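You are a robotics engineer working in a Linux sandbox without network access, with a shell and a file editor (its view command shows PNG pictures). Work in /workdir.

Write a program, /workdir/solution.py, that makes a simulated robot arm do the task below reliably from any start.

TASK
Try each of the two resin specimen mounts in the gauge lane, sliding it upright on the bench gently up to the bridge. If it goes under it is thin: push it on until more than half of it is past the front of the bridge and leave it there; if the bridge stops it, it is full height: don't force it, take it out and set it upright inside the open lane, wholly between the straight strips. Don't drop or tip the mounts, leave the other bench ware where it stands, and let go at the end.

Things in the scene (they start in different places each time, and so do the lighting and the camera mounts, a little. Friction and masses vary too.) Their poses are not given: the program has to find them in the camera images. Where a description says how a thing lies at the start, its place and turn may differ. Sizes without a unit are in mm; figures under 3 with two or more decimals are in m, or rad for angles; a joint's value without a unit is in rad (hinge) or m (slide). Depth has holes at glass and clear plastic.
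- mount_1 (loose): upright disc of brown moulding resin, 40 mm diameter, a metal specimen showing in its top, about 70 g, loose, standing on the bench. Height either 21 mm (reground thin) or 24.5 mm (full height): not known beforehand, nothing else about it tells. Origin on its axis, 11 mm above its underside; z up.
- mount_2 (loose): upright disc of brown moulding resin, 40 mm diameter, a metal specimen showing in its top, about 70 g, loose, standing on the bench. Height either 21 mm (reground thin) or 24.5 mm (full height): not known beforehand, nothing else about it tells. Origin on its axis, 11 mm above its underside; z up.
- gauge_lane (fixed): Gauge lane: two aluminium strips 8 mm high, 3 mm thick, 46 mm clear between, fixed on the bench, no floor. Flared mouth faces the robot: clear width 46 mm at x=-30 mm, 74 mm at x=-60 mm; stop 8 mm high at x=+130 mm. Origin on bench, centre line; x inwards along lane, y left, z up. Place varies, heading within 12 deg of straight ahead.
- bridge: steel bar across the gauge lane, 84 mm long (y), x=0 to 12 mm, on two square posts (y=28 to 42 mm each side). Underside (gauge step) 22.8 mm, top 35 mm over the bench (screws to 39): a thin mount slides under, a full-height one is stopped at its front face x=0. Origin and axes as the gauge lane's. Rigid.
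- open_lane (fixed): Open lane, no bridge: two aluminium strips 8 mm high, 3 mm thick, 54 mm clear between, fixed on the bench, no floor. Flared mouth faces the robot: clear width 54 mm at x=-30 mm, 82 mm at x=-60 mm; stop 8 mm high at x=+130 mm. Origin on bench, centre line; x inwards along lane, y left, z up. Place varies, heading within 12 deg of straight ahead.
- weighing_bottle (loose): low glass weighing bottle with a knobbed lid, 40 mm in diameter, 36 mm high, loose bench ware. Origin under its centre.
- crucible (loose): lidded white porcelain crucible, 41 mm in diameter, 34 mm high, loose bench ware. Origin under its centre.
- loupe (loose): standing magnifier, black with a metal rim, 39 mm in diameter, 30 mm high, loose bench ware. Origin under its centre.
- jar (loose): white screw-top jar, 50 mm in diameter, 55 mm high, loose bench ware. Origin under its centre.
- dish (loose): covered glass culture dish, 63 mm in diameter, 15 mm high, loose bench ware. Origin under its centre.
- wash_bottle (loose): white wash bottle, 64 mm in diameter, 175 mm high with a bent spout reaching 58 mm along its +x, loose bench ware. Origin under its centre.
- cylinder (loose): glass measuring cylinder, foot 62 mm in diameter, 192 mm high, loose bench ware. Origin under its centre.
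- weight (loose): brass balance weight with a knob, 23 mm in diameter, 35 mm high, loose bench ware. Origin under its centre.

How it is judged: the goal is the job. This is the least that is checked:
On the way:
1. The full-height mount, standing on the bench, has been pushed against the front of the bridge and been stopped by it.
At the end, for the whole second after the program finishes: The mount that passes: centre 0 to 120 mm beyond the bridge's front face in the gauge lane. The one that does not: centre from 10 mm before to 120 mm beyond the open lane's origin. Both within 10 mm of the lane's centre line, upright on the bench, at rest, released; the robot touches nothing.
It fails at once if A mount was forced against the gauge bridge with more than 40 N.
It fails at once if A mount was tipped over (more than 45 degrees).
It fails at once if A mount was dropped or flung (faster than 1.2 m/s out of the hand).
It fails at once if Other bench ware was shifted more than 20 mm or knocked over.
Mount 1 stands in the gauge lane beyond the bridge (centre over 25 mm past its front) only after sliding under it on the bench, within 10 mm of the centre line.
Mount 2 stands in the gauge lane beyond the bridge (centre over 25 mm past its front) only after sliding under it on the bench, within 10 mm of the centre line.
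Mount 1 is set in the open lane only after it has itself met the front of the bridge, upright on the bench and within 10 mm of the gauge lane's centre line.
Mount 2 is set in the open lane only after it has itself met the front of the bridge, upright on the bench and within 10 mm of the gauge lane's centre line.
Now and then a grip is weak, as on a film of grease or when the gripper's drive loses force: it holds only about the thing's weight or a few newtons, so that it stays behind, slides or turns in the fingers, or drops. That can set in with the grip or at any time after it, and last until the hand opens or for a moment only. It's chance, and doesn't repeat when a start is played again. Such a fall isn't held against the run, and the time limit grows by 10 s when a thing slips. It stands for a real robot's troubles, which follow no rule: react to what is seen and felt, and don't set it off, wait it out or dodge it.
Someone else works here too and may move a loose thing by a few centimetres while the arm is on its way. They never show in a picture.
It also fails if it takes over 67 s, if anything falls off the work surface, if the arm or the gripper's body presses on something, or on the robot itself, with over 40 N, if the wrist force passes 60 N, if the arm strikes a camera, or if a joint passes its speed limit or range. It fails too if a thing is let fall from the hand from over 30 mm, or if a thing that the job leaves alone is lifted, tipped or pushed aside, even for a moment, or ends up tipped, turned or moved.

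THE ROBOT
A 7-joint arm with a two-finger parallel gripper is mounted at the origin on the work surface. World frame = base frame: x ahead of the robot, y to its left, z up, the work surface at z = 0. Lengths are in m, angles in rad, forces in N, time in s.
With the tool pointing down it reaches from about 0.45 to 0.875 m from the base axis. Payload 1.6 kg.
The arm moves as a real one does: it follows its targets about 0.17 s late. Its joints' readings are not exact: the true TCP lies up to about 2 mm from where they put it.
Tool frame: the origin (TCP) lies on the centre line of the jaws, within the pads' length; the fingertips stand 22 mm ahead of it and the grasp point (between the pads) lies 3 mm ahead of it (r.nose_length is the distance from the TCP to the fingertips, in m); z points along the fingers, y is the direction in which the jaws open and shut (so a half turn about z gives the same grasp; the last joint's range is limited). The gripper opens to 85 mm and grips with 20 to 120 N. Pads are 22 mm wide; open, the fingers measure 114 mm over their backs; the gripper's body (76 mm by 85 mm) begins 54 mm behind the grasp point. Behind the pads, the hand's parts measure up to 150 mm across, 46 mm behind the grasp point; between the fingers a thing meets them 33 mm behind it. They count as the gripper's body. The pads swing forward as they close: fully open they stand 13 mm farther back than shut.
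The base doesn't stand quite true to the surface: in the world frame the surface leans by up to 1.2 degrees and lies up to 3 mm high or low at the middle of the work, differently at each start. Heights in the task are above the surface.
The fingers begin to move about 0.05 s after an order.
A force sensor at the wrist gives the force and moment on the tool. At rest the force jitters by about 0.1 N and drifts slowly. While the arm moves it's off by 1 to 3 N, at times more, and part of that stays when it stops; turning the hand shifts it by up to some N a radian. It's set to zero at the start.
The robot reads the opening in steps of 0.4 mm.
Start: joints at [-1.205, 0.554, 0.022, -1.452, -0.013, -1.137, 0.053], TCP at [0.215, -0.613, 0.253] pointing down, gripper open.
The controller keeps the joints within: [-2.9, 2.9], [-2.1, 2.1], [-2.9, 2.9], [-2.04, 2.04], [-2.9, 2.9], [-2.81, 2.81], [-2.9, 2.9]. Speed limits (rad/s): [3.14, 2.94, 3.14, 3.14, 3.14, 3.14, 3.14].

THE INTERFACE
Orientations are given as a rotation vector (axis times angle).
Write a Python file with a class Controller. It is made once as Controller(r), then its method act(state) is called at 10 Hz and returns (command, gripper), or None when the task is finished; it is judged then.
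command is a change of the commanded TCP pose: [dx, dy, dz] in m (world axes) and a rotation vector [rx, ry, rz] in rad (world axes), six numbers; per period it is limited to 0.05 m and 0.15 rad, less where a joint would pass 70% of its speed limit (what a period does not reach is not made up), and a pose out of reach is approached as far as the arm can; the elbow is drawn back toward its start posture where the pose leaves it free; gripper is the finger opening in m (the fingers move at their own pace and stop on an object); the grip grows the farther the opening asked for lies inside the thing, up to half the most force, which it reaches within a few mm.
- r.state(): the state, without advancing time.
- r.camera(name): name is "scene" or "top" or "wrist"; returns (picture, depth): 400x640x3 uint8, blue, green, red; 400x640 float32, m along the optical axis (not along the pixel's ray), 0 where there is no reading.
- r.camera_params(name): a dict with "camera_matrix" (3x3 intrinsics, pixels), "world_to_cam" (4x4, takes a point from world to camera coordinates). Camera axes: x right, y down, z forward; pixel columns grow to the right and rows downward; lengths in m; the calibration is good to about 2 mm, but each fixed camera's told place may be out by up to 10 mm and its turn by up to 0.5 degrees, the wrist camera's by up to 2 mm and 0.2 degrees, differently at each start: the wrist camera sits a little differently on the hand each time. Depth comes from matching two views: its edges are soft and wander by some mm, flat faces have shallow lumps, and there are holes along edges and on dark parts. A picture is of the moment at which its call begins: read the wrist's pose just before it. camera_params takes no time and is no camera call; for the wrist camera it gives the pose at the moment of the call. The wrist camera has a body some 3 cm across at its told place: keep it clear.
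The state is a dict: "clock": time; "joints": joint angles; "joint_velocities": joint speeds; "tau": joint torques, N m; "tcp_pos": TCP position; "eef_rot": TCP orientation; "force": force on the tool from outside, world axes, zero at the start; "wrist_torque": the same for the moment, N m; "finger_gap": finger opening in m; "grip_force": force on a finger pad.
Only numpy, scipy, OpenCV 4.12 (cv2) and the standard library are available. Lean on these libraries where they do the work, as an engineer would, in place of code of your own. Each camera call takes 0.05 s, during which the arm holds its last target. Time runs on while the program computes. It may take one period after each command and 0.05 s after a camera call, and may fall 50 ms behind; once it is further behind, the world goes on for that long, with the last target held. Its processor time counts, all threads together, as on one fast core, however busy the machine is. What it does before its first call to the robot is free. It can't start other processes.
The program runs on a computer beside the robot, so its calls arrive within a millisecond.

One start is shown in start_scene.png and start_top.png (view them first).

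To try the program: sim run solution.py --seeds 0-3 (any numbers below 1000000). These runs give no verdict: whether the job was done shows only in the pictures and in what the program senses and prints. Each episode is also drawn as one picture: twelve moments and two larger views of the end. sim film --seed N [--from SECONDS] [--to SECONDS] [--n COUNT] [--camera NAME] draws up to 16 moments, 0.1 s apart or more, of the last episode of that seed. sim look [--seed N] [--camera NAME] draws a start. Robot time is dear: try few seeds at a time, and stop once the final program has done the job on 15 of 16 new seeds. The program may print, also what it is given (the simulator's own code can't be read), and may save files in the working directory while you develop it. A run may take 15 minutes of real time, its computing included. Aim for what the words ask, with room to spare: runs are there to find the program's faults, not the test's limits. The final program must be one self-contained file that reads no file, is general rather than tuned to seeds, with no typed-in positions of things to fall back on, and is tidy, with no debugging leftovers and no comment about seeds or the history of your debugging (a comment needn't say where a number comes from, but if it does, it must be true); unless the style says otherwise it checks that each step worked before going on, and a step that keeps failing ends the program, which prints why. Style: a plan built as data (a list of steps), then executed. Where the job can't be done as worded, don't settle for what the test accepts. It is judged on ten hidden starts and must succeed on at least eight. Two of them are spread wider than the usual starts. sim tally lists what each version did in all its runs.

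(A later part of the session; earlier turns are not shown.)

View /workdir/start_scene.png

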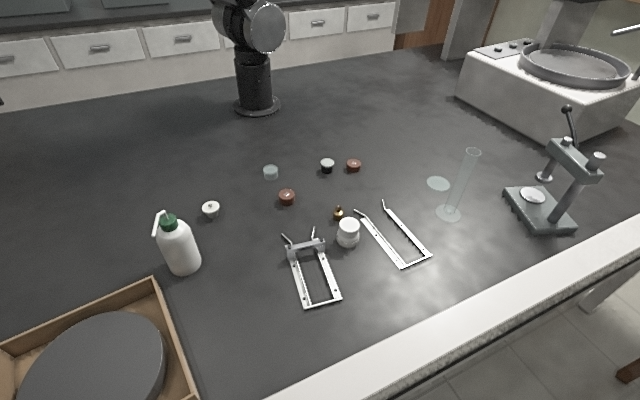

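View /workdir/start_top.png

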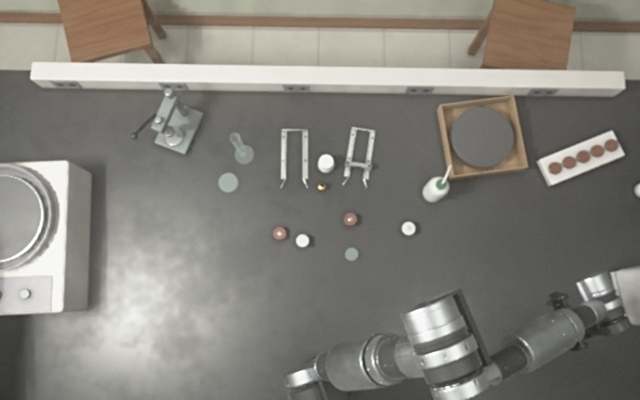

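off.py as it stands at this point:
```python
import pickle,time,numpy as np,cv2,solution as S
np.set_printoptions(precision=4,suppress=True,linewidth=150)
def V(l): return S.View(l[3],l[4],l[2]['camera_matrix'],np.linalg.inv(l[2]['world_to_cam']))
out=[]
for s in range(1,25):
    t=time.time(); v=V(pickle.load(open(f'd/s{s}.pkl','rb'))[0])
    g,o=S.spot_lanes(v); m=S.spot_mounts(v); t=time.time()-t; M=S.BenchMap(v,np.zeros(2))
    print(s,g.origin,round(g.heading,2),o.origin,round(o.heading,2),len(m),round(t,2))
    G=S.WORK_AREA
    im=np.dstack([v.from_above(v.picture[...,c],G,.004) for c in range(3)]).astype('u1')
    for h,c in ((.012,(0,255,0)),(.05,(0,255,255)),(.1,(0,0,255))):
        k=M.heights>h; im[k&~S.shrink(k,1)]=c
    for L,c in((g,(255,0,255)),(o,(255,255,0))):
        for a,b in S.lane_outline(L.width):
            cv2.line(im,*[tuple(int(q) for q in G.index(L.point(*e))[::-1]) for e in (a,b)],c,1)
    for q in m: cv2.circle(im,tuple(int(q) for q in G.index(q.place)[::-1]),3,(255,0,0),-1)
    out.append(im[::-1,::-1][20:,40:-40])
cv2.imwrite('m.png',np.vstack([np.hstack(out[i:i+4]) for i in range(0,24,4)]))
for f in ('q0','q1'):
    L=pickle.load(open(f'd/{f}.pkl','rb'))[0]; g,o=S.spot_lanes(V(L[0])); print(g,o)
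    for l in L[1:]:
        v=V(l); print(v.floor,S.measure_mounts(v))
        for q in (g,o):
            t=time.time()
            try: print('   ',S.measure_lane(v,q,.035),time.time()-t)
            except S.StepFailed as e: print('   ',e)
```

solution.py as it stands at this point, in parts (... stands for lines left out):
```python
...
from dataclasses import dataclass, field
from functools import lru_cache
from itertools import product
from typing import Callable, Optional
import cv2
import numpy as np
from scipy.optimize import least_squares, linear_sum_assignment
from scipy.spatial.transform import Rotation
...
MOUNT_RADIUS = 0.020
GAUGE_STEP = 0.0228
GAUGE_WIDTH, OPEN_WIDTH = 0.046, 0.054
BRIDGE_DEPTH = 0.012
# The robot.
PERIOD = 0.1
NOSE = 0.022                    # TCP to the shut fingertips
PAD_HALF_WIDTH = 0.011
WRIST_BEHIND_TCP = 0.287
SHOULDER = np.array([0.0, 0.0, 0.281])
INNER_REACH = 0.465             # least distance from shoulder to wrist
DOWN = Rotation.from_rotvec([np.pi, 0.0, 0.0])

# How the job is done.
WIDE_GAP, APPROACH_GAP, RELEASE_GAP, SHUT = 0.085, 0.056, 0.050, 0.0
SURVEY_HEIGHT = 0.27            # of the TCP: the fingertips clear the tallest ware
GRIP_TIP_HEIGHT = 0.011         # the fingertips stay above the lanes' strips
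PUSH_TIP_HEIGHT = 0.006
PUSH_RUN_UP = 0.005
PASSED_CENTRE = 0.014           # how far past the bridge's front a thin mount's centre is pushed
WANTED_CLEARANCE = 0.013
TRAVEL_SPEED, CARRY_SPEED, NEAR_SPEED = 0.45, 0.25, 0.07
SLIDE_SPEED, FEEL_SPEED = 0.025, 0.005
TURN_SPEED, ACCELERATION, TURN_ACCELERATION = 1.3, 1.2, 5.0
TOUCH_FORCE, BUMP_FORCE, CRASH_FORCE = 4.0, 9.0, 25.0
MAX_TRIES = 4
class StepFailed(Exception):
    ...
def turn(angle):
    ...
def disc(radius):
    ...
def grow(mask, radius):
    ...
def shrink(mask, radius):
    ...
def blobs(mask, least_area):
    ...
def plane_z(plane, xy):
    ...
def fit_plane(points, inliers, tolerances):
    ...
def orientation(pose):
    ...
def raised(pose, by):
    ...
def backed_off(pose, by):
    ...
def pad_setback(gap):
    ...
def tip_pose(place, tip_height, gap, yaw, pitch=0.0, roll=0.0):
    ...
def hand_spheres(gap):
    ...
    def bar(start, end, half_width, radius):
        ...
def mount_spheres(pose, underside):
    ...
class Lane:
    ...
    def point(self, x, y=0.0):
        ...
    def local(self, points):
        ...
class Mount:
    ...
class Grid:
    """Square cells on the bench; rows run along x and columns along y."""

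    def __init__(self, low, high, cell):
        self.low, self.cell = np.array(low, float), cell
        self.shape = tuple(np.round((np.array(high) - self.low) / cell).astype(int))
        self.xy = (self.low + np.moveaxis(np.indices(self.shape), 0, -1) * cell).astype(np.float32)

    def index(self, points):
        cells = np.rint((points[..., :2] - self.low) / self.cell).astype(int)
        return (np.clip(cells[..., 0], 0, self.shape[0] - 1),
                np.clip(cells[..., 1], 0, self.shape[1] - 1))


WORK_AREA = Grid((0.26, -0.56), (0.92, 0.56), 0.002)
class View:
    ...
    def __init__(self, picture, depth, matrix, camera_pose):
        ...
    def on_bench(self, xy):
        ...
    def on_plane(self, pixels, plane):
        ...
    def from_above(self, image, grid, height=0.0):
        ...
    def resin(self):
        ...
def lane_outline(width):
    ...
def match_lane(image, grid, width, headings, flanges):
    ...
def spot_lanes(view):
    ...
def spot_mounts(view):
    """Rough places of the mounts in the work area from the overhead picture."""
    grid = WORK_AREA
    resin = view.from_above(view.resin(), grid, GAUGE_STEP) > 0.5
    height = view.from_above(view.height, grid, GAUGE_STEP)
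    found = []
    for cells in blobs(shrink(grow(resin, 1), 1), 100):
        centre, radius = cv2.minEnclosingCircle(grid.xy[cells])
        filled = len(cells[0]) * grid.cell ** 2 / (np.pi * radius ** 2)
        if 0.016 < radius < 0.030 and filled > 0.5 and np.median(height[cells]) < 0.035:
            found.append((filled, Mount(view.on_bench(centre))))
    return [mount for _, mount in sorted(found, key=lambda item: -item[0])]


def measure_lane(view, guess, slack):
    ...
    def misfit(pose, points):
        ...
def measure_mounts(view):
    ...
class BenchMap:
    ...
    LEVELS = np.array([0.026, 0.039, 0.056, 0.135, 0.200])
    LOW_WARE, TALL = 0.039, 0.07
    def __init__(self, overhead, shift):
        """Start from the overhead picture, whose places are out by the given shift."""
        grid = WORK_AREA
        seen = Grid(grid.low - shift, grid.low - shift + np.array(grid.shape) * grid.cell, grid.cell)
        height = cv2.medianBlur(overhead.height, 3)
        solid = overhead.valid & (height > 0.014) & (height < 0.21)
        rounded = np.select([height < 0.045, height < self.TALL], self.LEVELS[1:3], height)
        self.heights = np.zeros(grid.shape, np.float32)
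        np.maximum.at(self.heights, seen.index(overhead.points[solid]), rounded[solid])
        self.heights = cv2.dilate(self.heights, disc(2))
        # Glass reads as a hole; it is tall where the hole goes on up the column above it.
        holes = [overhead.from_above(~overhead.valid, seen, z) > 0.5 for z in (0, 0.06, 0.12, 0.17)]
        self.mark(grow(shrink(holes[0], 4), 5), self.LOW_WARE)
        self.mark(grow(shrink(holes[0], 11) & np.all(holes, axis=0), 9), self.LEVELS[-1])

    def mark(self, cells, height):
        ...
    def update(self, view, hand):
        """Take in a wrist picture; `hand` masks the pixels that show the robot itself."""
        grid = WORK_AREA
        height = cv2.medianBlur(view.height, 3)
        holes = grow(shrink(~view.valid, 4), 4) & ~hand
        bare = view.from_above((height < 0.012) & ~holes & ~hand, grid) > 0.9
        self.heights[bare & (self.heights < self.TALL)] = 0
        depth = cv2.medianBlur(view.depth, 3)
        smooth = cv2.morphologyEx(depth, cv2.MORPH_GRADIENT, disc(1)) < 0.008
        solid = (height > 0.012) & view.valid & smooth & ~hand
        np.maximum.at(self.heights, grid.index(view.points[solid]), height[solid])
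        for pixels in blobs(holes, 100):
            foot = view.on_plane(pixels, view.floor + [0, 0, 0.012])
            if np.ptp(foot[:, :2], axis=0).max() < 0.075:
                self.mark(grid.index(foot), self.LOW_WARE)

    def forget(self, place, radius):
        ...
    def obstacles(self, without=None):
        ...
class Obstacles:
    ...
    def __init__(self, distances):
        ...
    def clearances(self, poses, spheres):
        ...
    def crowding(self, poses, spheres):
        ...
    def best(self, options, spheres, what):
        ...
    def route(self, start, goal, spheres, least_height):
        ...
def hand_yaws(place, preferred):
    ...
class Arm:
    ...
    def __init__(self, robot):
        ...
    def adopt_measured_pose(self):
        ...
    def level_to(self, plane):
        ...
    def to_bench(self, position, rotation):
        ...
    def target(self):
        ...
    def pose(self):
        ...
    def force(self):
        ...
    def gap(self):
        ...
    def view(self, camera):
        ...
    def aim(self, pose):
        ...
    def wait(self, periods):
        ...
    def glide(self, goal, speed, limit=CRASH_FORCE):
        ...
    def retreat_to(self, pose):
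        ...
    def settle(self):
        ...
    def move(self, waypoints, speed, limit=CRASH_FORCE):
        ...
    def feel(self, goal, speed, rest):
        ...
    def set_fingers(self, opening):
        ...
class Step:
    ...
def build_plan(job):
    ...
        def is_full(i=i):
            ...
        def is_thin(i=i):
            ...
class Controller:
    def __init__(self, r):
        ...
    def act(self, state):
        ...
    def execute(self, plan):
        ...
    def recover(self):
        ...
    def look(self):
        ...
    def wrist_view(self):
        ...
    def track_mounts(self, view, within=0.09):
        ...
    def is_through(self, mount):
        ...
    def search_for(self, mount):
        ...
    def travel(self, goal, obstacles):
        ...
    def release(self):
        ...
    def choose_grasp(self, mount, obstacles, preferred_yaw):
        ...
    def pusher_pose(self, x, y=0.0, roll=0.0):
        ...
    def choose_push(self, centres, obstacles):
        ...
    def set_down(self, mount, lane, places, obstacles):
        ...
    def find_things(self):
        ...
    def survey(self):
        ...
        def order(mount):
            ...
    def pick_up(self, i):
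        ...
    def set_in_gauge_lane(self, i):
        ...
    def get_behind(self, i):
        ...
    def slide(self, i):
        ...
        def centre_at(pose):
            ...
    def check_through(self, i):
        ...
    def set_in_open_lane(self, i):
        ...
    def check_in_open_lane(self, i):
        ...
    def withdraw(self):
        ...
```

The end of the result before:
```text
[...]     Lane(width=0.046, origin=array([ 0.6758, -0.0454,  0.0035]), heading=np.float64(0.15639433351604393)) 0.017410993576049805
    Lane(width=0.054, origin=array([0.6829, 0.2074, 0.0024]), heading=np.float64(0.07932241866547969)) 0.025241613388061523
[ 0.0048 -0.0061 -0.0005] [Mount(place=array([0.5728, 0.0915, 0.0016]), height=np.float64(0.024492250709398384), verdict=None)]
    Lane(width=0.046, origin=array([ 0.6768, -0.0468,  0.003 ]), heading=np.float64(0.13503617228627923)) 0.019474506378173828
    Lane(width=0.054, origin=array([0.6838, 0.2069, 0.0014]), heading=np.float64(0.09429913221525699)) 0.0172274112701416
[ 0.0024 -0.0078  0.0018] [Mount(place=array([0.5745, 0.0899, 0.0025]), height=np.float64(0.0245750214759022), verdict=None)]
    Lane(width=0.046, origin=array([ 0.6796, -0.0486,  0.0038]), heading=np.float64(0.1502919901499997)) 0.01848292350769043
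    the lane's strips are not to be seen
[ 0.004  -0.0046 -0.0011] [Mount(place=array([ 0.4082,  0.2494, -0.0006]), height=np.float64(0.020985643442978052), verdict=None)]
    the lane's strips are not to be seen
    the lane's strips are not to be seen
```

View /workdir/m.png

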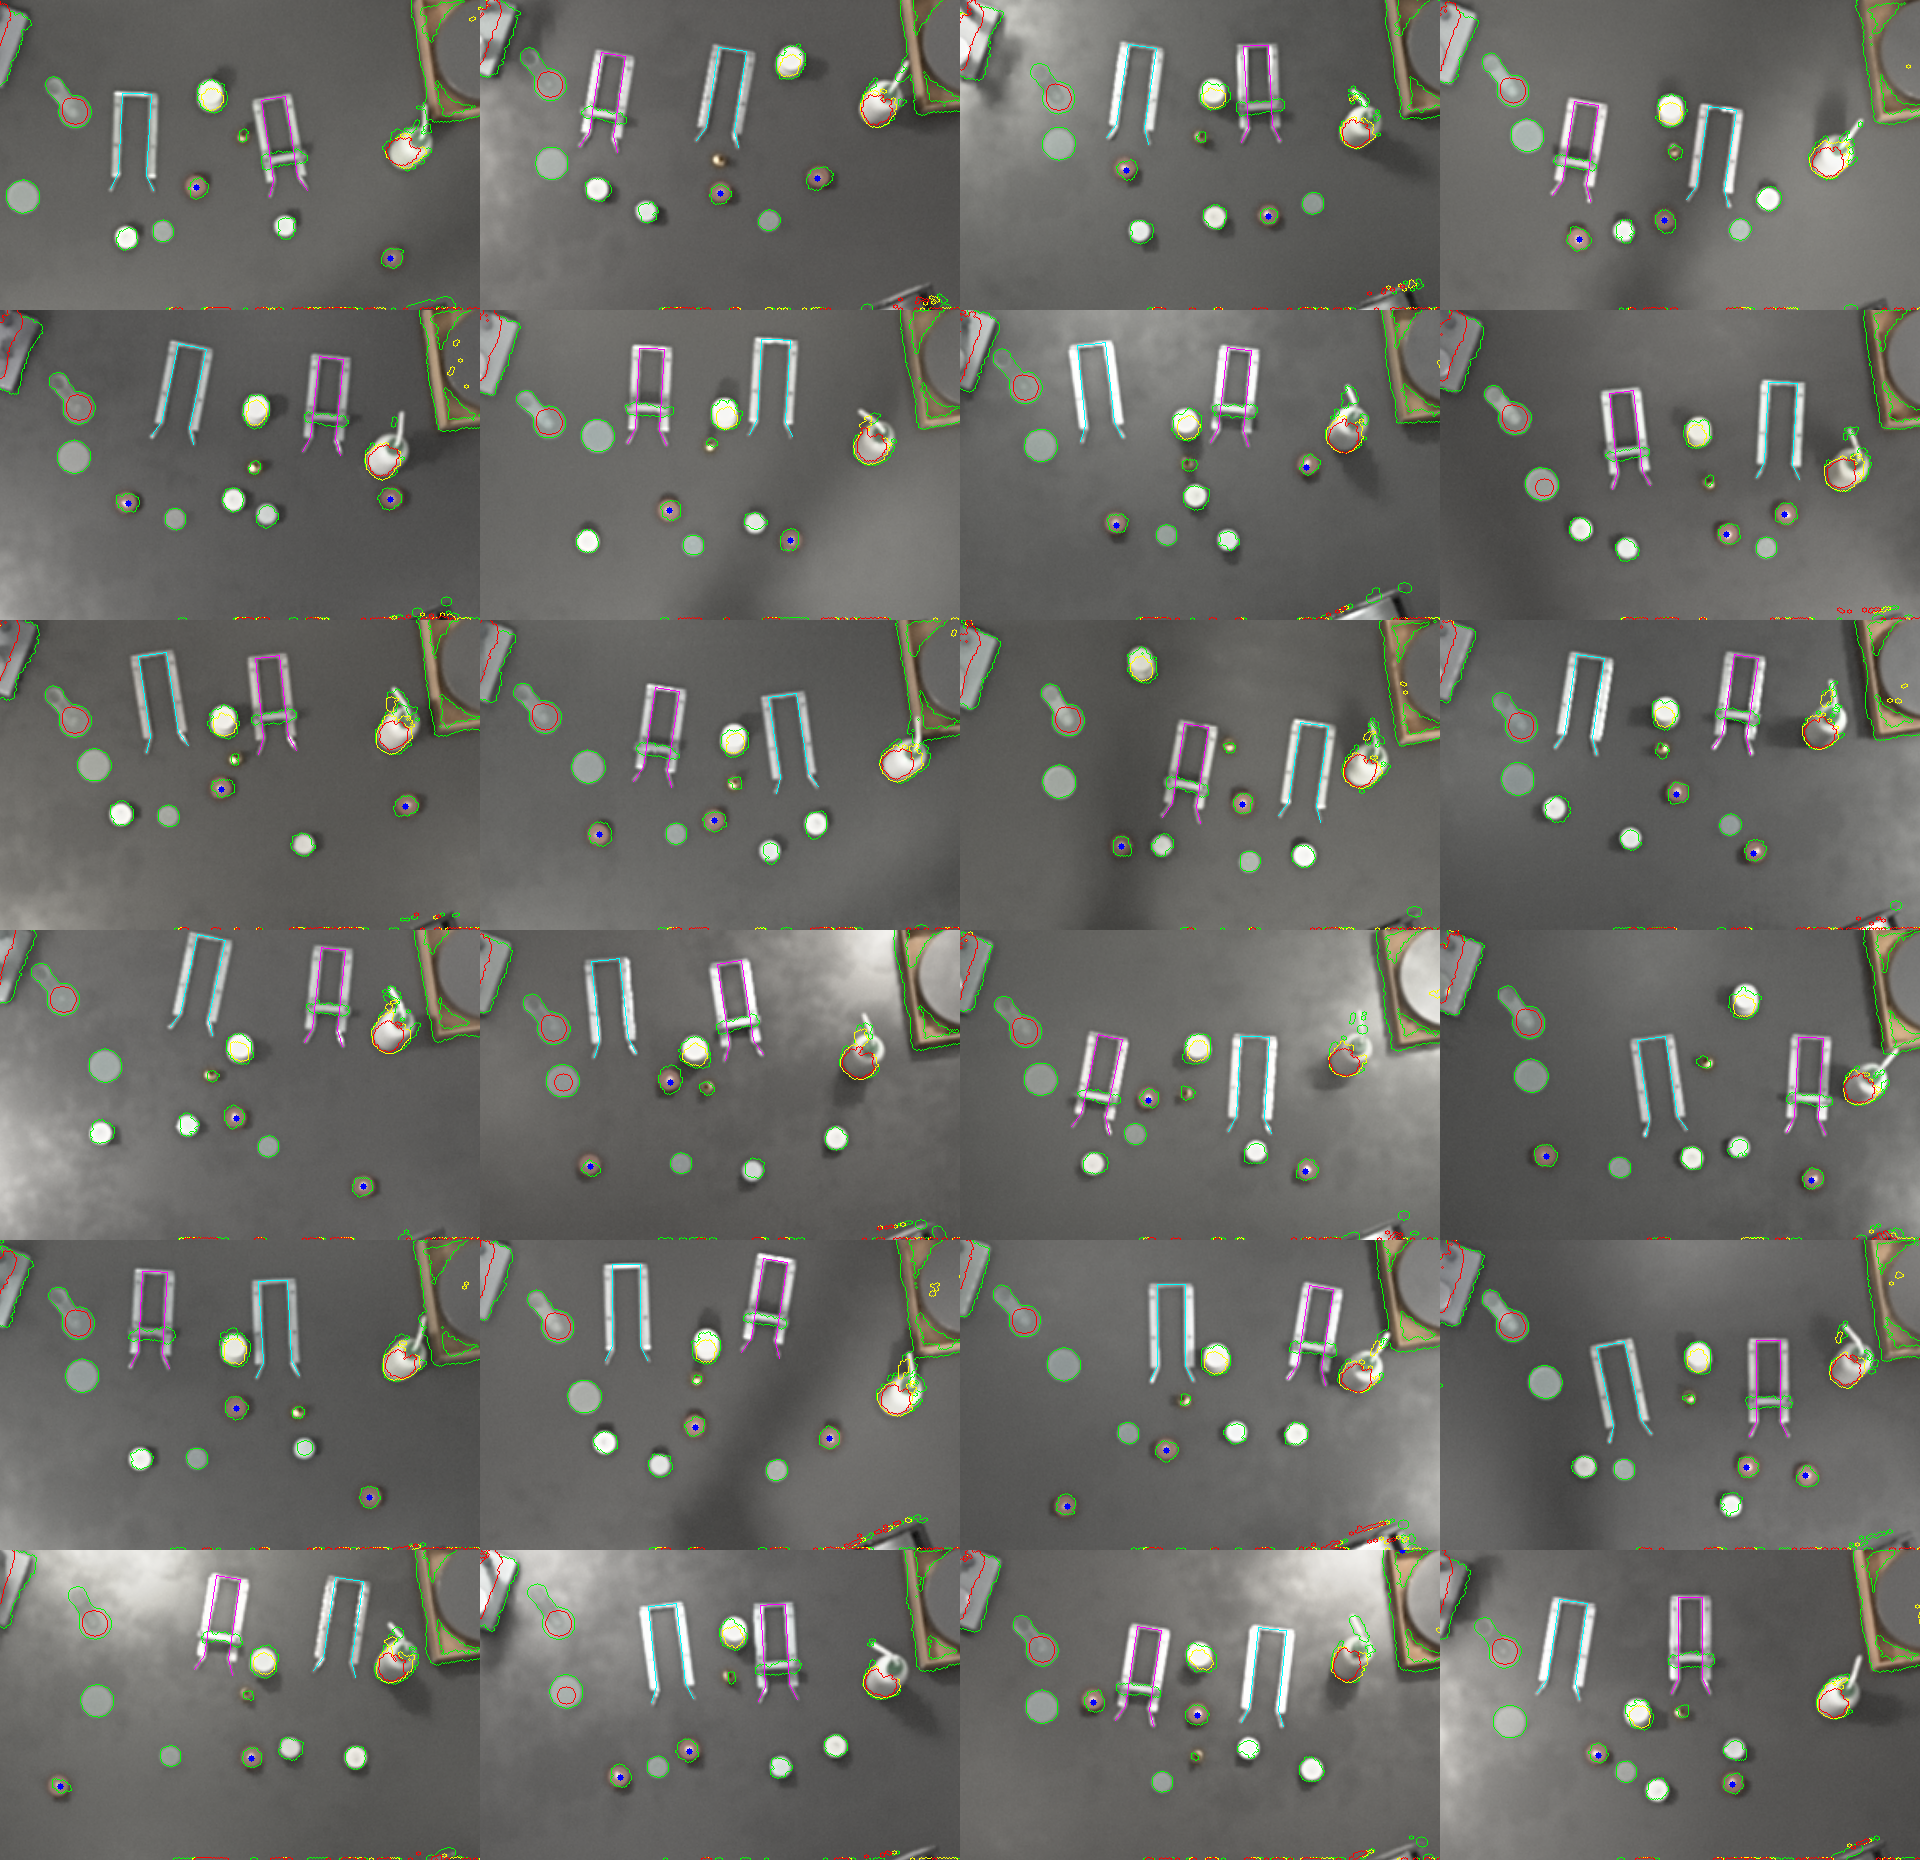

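```bash
cd /workdir; python3 - <<'E'
s=open('solution.py').read()
def rep(a,b):
    global s
    assert s.count(a)==1,a
    s=s.replace(a,b)
rep("""        solid = overhead.valid & (height > 0.014) & (height < 0.21)
""","""        robot = grow(height > 0.22, 6)
        solid = overhead.valid & (height > 0.014) & ~robot & seen.holds(overhead.points)
""")
rep("""        holes = [overhead.from_above(~overhead.valid, seen, z) > 0.5 for z in (0, 0.06, 0.12, 0.17)]
""","""        holes = [overhead.from_above(~overhead.valid & ~robot, seen, z) > 0.5 for z in (0, 0.06, 0.12, 0.19)]
""")
rep("shrink(holes[0], 11) & np.all(holes, axis=0), 9)","shrink(holes[0], 12) & np.all(holes, axis=0), 10)")
rep("""view.valid & smooth & ~hand
""","""view.valid & smooth & ~hand & grid.holds(view.points)
""")
rep("""    def index(self, points):
""","""    def holds(self, points):
        (x0, y0), (x1, y1) = self.xy[0, 0], self.xy[-1, -1]
        return (points[..., 0] > x0) & (points[..., 0] < x1) & (points[..., 1] > y0) & (points[..., 1] < y1)

    def index(self, points):
""")
rep("""        if 0.016 < radius < 0.030 and filled > 0.5 and np.median(height[cells]) < 0.035:
""","""        around = height[np.linalg.norm(grid.xy - np.float32(centre), axis=-1) < 0.05]
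        if (0.016 < radius < 0.030 and filled > 0.5 and np.hypot(*centre) < OUTER_REACH
                and np.median(around) < 0.012):
""")
rep("DOWN = Rot","OUTER_REACH = 0.875             # of the TCP from the base axis\nDOWN = Rot")
open('solution.py','w').write(s)
E
cat > dbg.py <<'E'

# ---- development logging
import pickle, os
np.set_printoptions(precision=1,suppress=True,linewidth=160)
_Base=Controller
_bp=build_plan
def build_plan(job):
    plan=_bp(job)
    for st in plan:
        def wrap(*a,_f=st.action,_n=st.name):
            job.cur=_n
            yield from _f(*a)
            p=job.arm.pose
            ex=''
            if a and job.gauge_lane:
                m=job.mounts[a[0]]; L=job.open_lane if 'open' in _n else job.gauge_lane
                ex=f"loc {L.local(m.place)*1e3} h {m.height*1e3:.1f} {m.verdict or ''}"
            print(f"{job.arm.robot.state()['clock']:5.1f} {_n[:34]:34s} ang {np.degrees(p[3:])} {ex}")
        st.action=wrap
    return plan
_best=Obstacles.best
def best(self,options,spheres,what):
    r=_best(self,options,spheres,what)
    o=[o for o in options if o[2] is r][0]
    c=self.clearances(np.asarray(o[1]),spheres).min(0)*1e3
    if c.min()<6: print('      tight',what,np.minimum(c,99))
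    return r
Obstacles.best=best
_feel=Arm.feel
def feel(self,goal,speed,rest):
    r=yield from _feel(self,goal,speed,rest)
    if r or VERB: print('      feel',speed,r,'left',round(np.linalg.norm((goal-self.pose)[:3])*1e3,1),'F',self.force-rest)
    return r
Arm.feel=feel
VERB=False
_view=Arm.view
LOG=[]
def view(self,c):
    v=_view(self,c); LOG.append((self.robot.state()['clock'],c,v.picture,v.depth,v.matrix,v.rotation,v.eye)); return v
Arm.view=view
class Controller(_Base):
    def __init__(s,r):
        s.tr=[]; s.cur=''; super().__init__(r)
    def track_mounts(s,view,within=0.09):
        b=[m.place.copy() for m in s.mounts]
        r=super().track_mounts(view,within)
        for m,p in zip(s.mounts,b):
            d=np.linalg.norm((m.place-p)[:2])*1e3
            if d>4: print(f'      mount {s.mounts.index(m)} off by {d:.0f} at {s.arm.robot.state()["clock"]:.1f}')
        return r
    def act(s,st):
        s.tr.append((st['clock'],s.cur,s.arm.pose,s.arm.target,s.arm.force,st['finger_gap'],st['grip_force'],st['joints']))
        c=super().act(st)
        if c is None:
            n=f"{abs(hash(LOG[0][2].tobytes()))%10**8}"; print('id',n)
            pickle.dump((s.tr,LOG,s.map.heights if s.map else None,(s.gauge_lane.origin,s.gauge_lane.heading)),open(f'/workdir/d/r_{n}.pkl','wb'))
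        return c
E
cat > go.sh <<'E'
cat solution.py dbg.py > dev.py; sim run dev.py --seeds $1 > last.log; cat last.log
python3 - <<'P'
import re,os
for b in re.split(r'(?m)^(?=seed \d+:)',open('last.log').read()):
    m=re.match(r'seed (\d+):',b); h=re.search(r'id (\d+)',b)
    if m and h: os.rename(f'd/r_{h[1]}.pkl',f'd/r{m[1]}.pkl')
P
E
python3 off.py | head -24 | awk '{printf $(NF-1)" "}'; bash go.sh 0
```

```text
2 2 2 2 2 2 2 2 2 2 2 2 2 2 2 2 2 2 2 2 2 2 2 2 seed 0: ran (45.15 s, 0.2 s of it while the program computed)
  peaks (forces smoothed over 0.04 s; joint_speed as a share of its limit): {'wrist_N': 18.61, 'joint_speed': 0.24}
  printed:
      0.3 find the lanes and mounts          ang [-70.6   0.    0. ] 
      4.7 survey the bench                   ang [-0. -0. -0.] 
      8.5 pick up the first mount            ang [-10.9   0.1  -0.1] loc [-256.9   35.4] h 24.5 
          tight pushing [10.8  4.6 99.  99.  39.2 99. ]
          feel 0.005 True left 1.5 F [-0.6  0.   7.4]
     12.4 set the first mount in the gauge l ang [-10.8  -0.   -0. ] loc [-47.  -0.] h 24.5 
          tight pushing [10.8  4.6 99.  99.  39.2 99. ]
     14.8 get behind the first mount         ang [-10.6  -0.   -0. ] loc [-47.8  -0.7] h 24.5 
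          feel 0.005 True left 3.3 F [-6.6  1.2  5.6]
     18.6 slide the first mount to the bridg ang [-10.6  -0.1  -0. ] loc [-16.3   0. ] h 24.5 full height
     21.8 take the first mount out           ang [-10.7  -6.    0. ] loc [-25.   -1.1] h 24.5 full height
          feel 0.005 True left 1.5 F [-1.3  0.3  8.3]
     25.9 set the first mount in the open la ang [ 5.6 -6.1 -0. ] loc [35.  0.] h 24.5 full height
     26.7 check the first mount in the open  ang [ 5.6 -6.1 -0. ] loc [34.6  0.1] h 24.4 full height
     30.5 pick up the second mount           ang [-10.7   6.1   0. ] loc [-125.1 -291.3] h 21.0 
          feel 0.005 True left 1.5 F [-1.4 -0.2  8.4]
     34.8 set the second mount in the gauge  ang [-10.7   5.9   0. ] loc [-47.  -0.] h 21.0 
     37.1 get behind the second mount        ang [-10.5  -0.   -0. ] loc [-48.1   0.4] h 21.0 
     43.0 slide the second mount to the brid ang [-10.5  -0.   -0. ] loc [13.9 -0. ] h 21.0 thin
     43.2 check that the second mount is thr ang [-10.5  -0.1   0. ] loc [13.9 -0. ] h 21.0 thin
     43.9 withdraw                           ang [-10.5  -0.2   0.1] 
    Done: full height, thin
    id 11410563
seed 0 drawn, picture: /workdir/pics/film_28_0.png
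1 run
```

View /workdir/pics/film_28_0.png

```bash
cd /workdir; cat > tr.py <<'E'
import pickle,sys,numpy as np
np.set_printoptions(precision=1,suppress=True,linewidth=170,sign=' ')
tr,LOG,H,(o,h)=pickle.load(open(f'd/r{sys.argv[1]}.pkl','rb'))
Rm=np.array([[np.cos(h),-np.sin(h),0],[np.sin(h),np.cos(h),0],[0,0,1]])
for t,c,p,tg,F,g,gf,q in tr:
    if float(sys.argv[2])<=t<=float(sys.argv[3]): print(f'{t:5.2f} {c[:8]}',(p[:3]-o)@Rm*1e3,(tg[:3]-o)@Rm*1e3,F@Rm,round(g*1e3,1),round(gf))
E
python3 tr.py 0 7 8.6;echo; python3 tr.py 0 10.4 20
```

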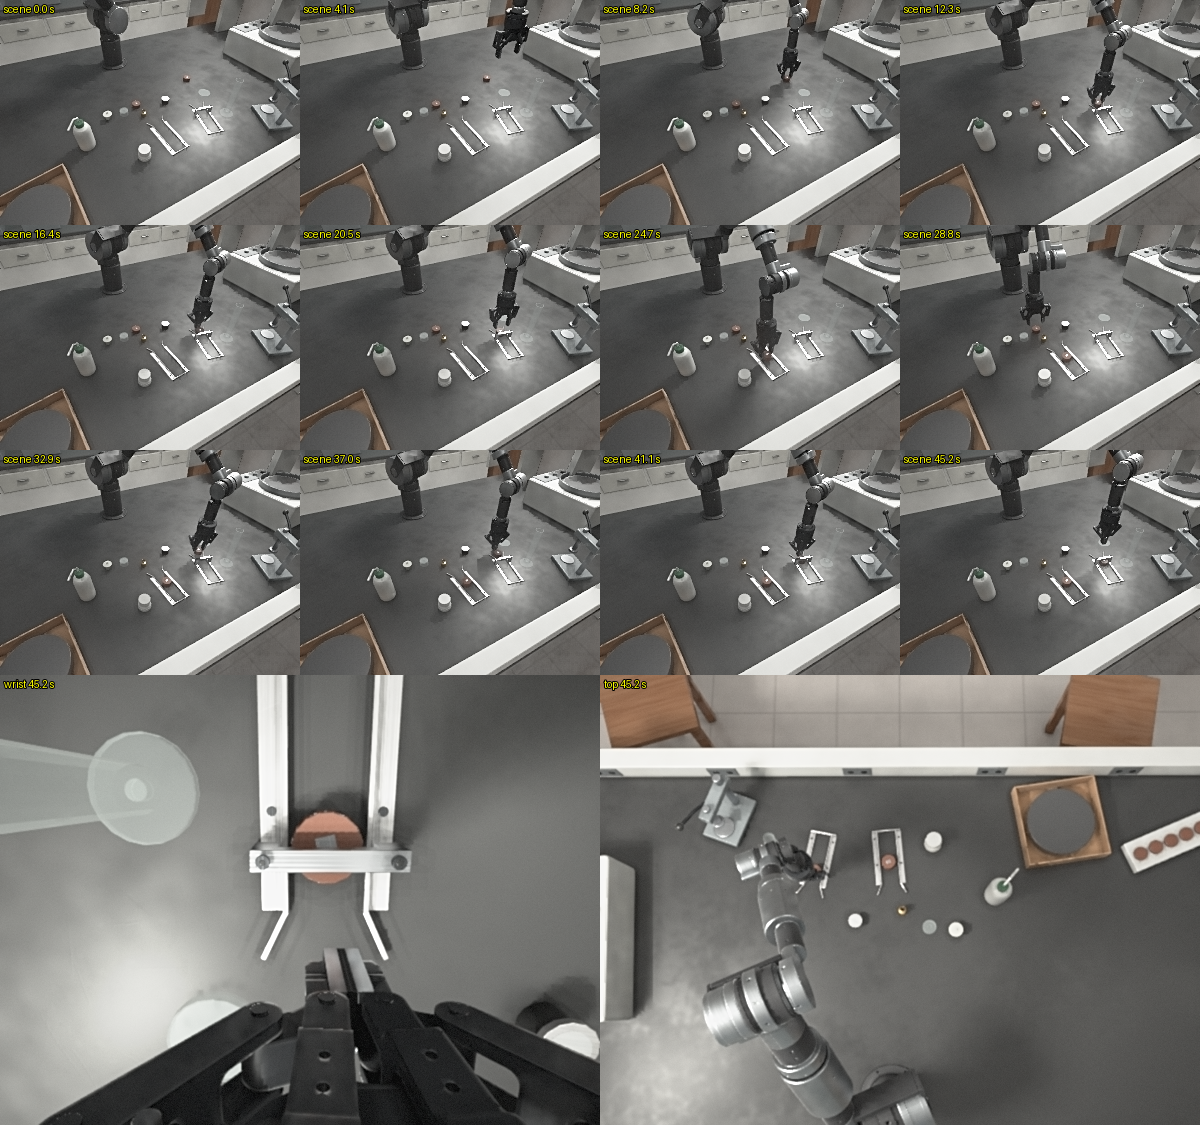

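```text
 7.05 pick up  [-258.2   35.    61.1] [-258.1   35.    60.3] [-7.  -4.1  0.1] 55.8 0
 7.20 pick up  [-257.9   35.3   61. ] [-258.1   35.    54.8] [-7.2 -3.5  0.3] 55.8 0
 7.30 pick up  [-257.6   35.7   58.6] [-258.1   35.    48.5] [-6.9 -4.1  0.1] 55.8 0
 7.40 pick up  [-257.8   35.4   52.9] [-258.1   35.    42.1] [-7.1 -3.6  1. ] 55.8 0
 7.50 pick up  [-258.1   35.    46. ] [-258.1   35.    35.8] [-7.1 -3.5  0.4] 55.8 0
 7.60 pick up  [-258.3   34.9   39.5] [-258.1   35.    30.3] [-6.8 -3.6 -0.5] 55.8 0
 7.70 pick up  [-258.4   34.7   33.9] [-258.1   35.    30.3] [-7.1 -3.4 -0.7] 55.8 0
 7.80 pick up  [-258.4   34.6   31.3] [-258.1   35.    30.3] [-6.8 -3.3 -0.2] 55.8 0
 7.90 pick up  [-258.2   34.8   30.9] [-258.1   35.    30.3] [-6.9 -3.4  0.2] 55.8 0
 8.00 pick up  [-258.1   35.    30.9] [-258.1   35.    30.3] [-6.9 -3.8 -0. ] 50.0 0
 8.10 pick up  [-258.    35.1   31.2] [-258.1   35.    30.3] [-9.7 -3.8 27.6] 37.7 58
 8.20 pick up  [-257.9   35.1   31.4] [-258.1   35.    30.3] [-8.4 -3.9 13. ] 37.3 59
 8.30 pick up  [-257.9   35.1   31.4] [-258.1   35.    35.4] [-7.5 -3.6  5.4] 37.3 59
 8.40 pick up  [-258.6   34.5   32.9] [-258.1   35.    41.3] [-7.1 -3.9 -0.6] 37.3 60
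 8.50 pick up  [-259.2   33.9   37.5] [-258.1   35.    46.3] [-7.1 -3.7 -1.1] 37.3 60
 8.60 set the  [-258.6   34.5   43.3] [-258.1   35.    49.5] [-6.5 -4.4 -1.3] 37.3 60

10.40 set the  [-49.7  -1.4  52.4] [-48.4  -1.3  51.9] [-7.2 -3.6 -0.7] 37.3 60
10.50 set the  [-49.2  -1.1  52.7] [-48.4  -1.3  51.9] [-7.  -3.6 -0.7] 37.3 60
10.60 set the  [-48.9  -1.1  52.7] [-48.4  -1.3  51.9] [-6.9 -3.7 -0.8] 37.3 60
10.70 set the  [-48.8  -1.2  52.6] [-48.4  -1.3  51.9] [-6.7 -3.7 -0.7] 37.3 60
10.85 set the  [-48.5  -1.2  52.6] [-48.4  -1.1  51.9] [-7.1 -3.8 -0.8] 37.3 60
10.95 set the  [-48.6  -1.3  52.2] [-48.4  -1.1  46.5] [-6.7 -3.9 -0.7] 37.3 60
11.05 set the  [-47.9  -0.7  49.7] [-48.4  -1.1  40.3] [-6.2 -3.5 -0.5] 37.3 60
11.15 set the  [-47.8  -0.5  44.5] [-48.4  -1.1  35. ] [-7.5 -3.8 -1.3] 37.3 60
11.25 set the  [-48.4  -1.   38.6] [-48.4  -1.1  35. ] [-7.1 -3.6 -1. ] 37.3 60
11.35 set the  [-48.8  -1.3  35.7] [-48.4  -1.1  35. ] [-7.5 -3.9 -1.3] 37.3 60
11.45 set the  [-48.5  -1.2  35.3] [-48.4  -1.1  34.5] [-7.1 -3.9 -1.3] 37.3 60
11.55 set the  [-48.4  -1.1  35.2] [-48.4  -1.1  34.1] [-7.  -3.6 -1. ] 37.3 60
11.65 set the  [-48.4  -1.1  35. ] [-48.4  -1.1  33.7] [-7.  -3.6 -0.7] 37.3 60
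11.75 set the  [-48.4  -1.   34.8] [-48.4  -1.1  33.2] [-6.8 -4.1 -0.8] 37.3 60
11.85 set the  [-48.4  -1.   34.2] [-48.4  -1.1  32.8] [-7.  -4.  -0.8] 37.3 60
11.95 set the  [-48.5  -1.1  33.6] [-48.4  -1.1  32.3] [-6.2 -3.8 -1.1] 37.3 60
12.05 set the  [-48.5  -1.1  33.1] [-48.4  -1.1  31.9] [-6.9 -3.8 -1.3] 37.3 60
12.15 set the  [-48.3  -1.1  33. ] [-48.4  -1.1  31.5] [-7.5 -4.1  4.9] 37.3 61
12.25 set the  [-48.1  -1.   32.9] [-48.4  -1.1  31.5] [-8.  -4.   6.1] 37.3 61
12.35 set the  [-48.1  -0.9  32.6] [-48.4  -1.1  31.5] [-6.6 -3.3  0.4] 43.1 0
12.45 set the  [-48.6  -1.1  31.9] [-48.4  -1.1  31.5] [-7.4 -3.8  0.1] 50.0 0
12.55 get behi [-48.5  -1.1  31.8] [-48.4  -1.1  35.8] [-6.8 -3.6  0.2] 50.0 0
12.65 get behi [-49.2  -1.7  33.3] [-48.4  -1.1  48.8] [-6.8 -3.5 -0.5] 50.0 0
12.75 get behi [-50.1  -2.2  41.3] [-48.4  -1.1  61.8] [-8.2 -4.5  0.2] 50.0 0
12.85 get behi [-49.1  -1.1  54. ] [-48.4  -1.1  66.1] [-7.7 -3.9  0.6] 50.0 0
12.95 get behi [-48.1  -0.3  63.5] [-48.4  -1.1  66.1] [-6.8 -4.4  1.1] 50.0 0
13.05 get behi [-48.3  -0.4  66.5] [-52.8  -1.   67. ] [-6.7 -4.   0. ] 44.3 0
13.15 get behi [-50.9  -1.5  66.9] [-66.1  -1.   69.7] [-5.5 -4.  -0.3] 29.3 0
13.25 get behi [-60.1  -2.4  67.7] [-79.3  -0.9  72.4] [-6.6 -3.7 -0.5] 14.2 0
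13.35 get behi [-71.7  -1.8  70.9] [-83.7  -0.9  73.3] [-6.4 -3.8  0.4] 0.4 0
13.45 get behi [-79.3  -0.6  73.9] [-83.7  -0.9  73.3] [-7.9 -3.   1.1] 0.0 0
13.55 get behi [-82.2  -0.2  74.6] [-83.7  -0.9  73.3] [-7.3 -3.3  0.1] 0.0 0
13.65 get behi [-83.1  -0.7  74.1] [-83.7  -0.9  73.3] [-7.1 -4.2 -0.4] 0.0 0
13.80 get behi [-83.4  -0.8  73.8] [-83.8  -0.7  68.9] [-6.8 -4.3  0.3] 0.0 0
13.90 get behi [-82.9  -0.6  71.7] [-83.9  -0.1  57.4] [-7.6 -4.1  0.9] 0.0 0
14.00 get behi [-82.8  -1.   64.5] [-84.    0.1  53. ] [-7.1 -3.2  1. ] 0.0 0
14.10 get behi [-83.7  -1.2  56.6] [-84.    0.1  48.5] [-7.4 -3.5  0.9] 0.0 0
14.20 get behi [-84.   -0.7  51. ] [-84.    0.1  43.2] [-7.2 -3.7  0. ] 0.0 0
14.30 get behi [-83.9  -0.2  46.4] [-84.    0.1  37.9] [-7.  -3.5  0.3] 0.0 0
14.40 get behi [-84.    0.2  41.4] [-84.    0.1  32.6] [-6.4 -4.7  0.1] 0.0 0
14.50 get behi [-84.2   0.3  36.1] [-84.    0.1  28. ] [-6.9 -3.2  0.6] 0.0 0
14.60 get behi [-84.5   0.4  31.3] [-84.    0.1  28. ] [-7.  -3.7 -0.3] 0.0 0
14.70 get behi [-84.7   0.3  29. ] [-84.    0.1  28. ] [-6.9 -3.7 -0.5] 0.0 0
14.80 get behi [-84.5   0.6  28.6] [-84.    0.1  28. ] [-7.  -3.8  0.1] 0.0 0
14.90 slide th [-84.4   0.5  28.6] [-81.6   0.1  28. ] [-7.1 -4.  -0.1] 0.0 0
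15.00 slide th [-83.3   0.2  28.5] [-79.2   0.1  28. ] [-7.4 -4.1 -0.3] 0.0 0
15.10 slide th [-81.    0.2  28.4] [-76.8   0.1  28. ] [-7.4 -3.3  0.5] 0.0 0
15.20 slide th [-78.4   0.2  28.4] [-74.4   0.1  28. ] [-6.9 -4.1  0.2] 0.0 0
15.30 slide th [-76.   -0.   28.3] [-72.    0.1  28. ] [-7.3 -3.9 -0.1] 0.0 0
15.40 slide th [-73.5  -0.   28.3] [-69.6   0.1  28. ] [-7.2 -4.   0.1] 0.0 0
15.50 slide th [-71.1   0.   28.4] [-67.2   0.1  28. ] [-7.2 -4.1  0.2] 0.0 0
15.60 slide th [-68.7   0.   28.4] [-64.8   0.1  28. ] [-6.6 -4.2 -0. ] 0.0 0
15.70 slide th [-66.2   0.   28.5] [-62.4   0.1  28. ] [-6.9 -3.5  0.1] 0.0 0
15.80 slide th [-63.8   0.   28.4] [-60.    0.1  28. ] [-7.2 -3.4 -0.3] 0.0 0
15.90 slide th [-61.4   0.   28.5] [-57.6   0.   28. ] [-7.1 -3.6 -0.2] 0.0 0
16.00 slide th [-59.    0.   28.5] [-55.2   0.   28. ] [-7.4 -3.7  0.5] 0.0 0
16.10 slide th [-56.7  -0.   28.5] [-54.7   0.   28. ] [-6.8 -3.6  0.2] 0.0 0
16.20 slide th [-55.4  -0.1  28.4] [-54.2   0.   28. ] [-7.1 -4.1 -0.2] 0.0 0
16.30 slide th [-54.7  -0.1  28.4] [-53.7   0.   28. ] [-7.1 -4.1 -0.1] 0.0 0
16.40 slide th [-54.2  -0.   28.4] [-53.2   0.   28. ] [-7.7 -4.2  0. ] 0.0 0
16.50 slide th [-53.6   0.   28.5] [-52.7   0.   28. ] [-7.1 -3.7 -0.2] 0.0 0
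16.60 slide th [-53.1   0.   28.5] [-52.2   0.   28. ] [-7.2 -3.8 -0. ] 0.0 0
16.70 slide th [-52.6  -0.   28.5] [-51.7   0.   28. ] [-7.5 -3.6 -0.1] 0.0 0
16.80 slide th [-52.   -0.   28.5] [-51.2   0.   28. ] [-7.1 -3.6 -0. ] 0.0 0
16.90 slide th [-51.6  -0.   28.5] [-50.7   0.   28. ] [-6.8 -3.7  0.1] 0.0 0
17.00 slide th [-51.1  -0.   28.5] [-50.2   0.   28. ] [-7.1 -4.1  0.1] 0.0 0
17.10 slide th [-50.5  -0.   28.4] [-49.7   0.   28. ] [-6.9 -3.7  0.5] 0.0 0
17.20 slide th [-50.   -0.1  28.5] [-49.2   0.   28. ] [-7.1 -4.   0.2] 0.0 0
17.30 slide th [-49.6  -0.1  28.4] [-48.7   0.   28. ] [-7.4 -4.   0.1] 0.0 0
17.40 slide th [-49.   -0.   28.5] [-48.2   0.   28. ] [-7.4 -4.2  0.1] 0.0 0
17.50 slide th [-48.5  -0.   28.5] [-47.7   0.   28. ] [-7.3 -4.4 -0. ] 0.0 0
17.60 slide th [-48.1  -0.1  28.4] [-47.2   0.   28. ] [-7.4 -4.2 -0.6] 0.0 0
17.70 slide th [-47.7  -0.1  28.4] [-46.7   0.   28. ] [-8.6 -4.1  0.7] 0.0 1
17.80 slide th [-47.7  -0.   28.4] [-46.2   0.   28. ] [-10.1  -3.9   2.2] 0.0 1
17.90 slide th [-47.6  -0.1  28.4] [-45.7   0.   28. ] [-12.1  -3.8   3.7] 0.0 2
18.00 slide th [-47.5  -0.   28.4] [-45.7   0.   28. ] [-13.7  -3.9   5.7] -0.0 3
18.10 slide th [-47.5  -0.   28.4] [-50.6   0.   28. ] [-13.4  -4.2   5.7] 0.0 3
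18.20 slide th [-48.   -0.1  27.7] [-55.5   0.   28. ] [-6.8 -4.6 -0.7] 0.0 0
18.30 slide th [-51.8  -0.6  27.7] [-55.5   0.   33.6] [-6.3 -4.  -0.1] 0.0 0
18.40 slide th [-54.   -0.5  31.7] [-55.5   0.   50.5] [-6.9 -3.5 -0.6] 0.0 0
18.50 slide th [-55.6  -0.8  42.5] [-55.5   0.   67.4] [-7.8 -4.5 -1. ] 0.0 0
18.60 slide th [-55.4  -0.4  58.1] [-55.5   0.   73. ] [-8.5 -3.1  0. ] 0.0 0
18.70 take the [-54.4   0.5  69.8] [-54.1   0.   76.2] [-6.3 -4.1  0.3] 5.8 0
18.80 take the [-53.4   0.8  75.5] [-49.8   0.   85.8] [-7.2 -2.8  0.4] 20.8 0
18.90 take the [-50.8  -0.3  81.2] [-44.1   0.   98.8] [-6.6 -3.4 -0.9] 35.8 0
19.00 take the [-46.7  -0.7  91.3] [-39.8   0.  108.4] [-7.1 -5.3 -1.1] 50.8 0
19.10 take the [-42.6  -0.3 102.4] [-38.4   0.  111.6] [-7.2 -4.1 -0.5] 55.8 0
19.20 take the [-40.3   0.4 109.3] [-38.4   0.  111.6] [-7.4 -3.9 -0.1] 55.8 0
19.30 take the [-39.4   0.7 111.3] [-38.4   0.  111.6] [-7.3 -3.9 -1.4] 55.8 0
19.40 take the [-38.9   0.3 111.3] [-38.4   0.  111.6] [-7.  -4.3 -2.1] 55.8 0
19.55 take the [-38.5  -0.1 111.4] [-37.4   0.  107.5] [-6.7 -3.7 -1.6] 55.8 0
19.65 take the [-37.6  -0.5 109.9] [-34.4  -0.   95.1] [-7.1 -3.4 -0.4] 55.8 0
19.75 take the [-35.6   0.5 102.2] [-30.2  -0.   78.2] [-7.9 -4.3 -0.2] 55.8 0
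19.85 take the [-32.4   0.8  87.9] [-27.2  -0.   65.9] [-7.4 -4.9 -2. ] 55.8 0
19.95 take the [-29.3  -0.4  73. ] [-26.2  -0.   61.7] [-6.7 -5.1 -1.2] 55.8 0
```

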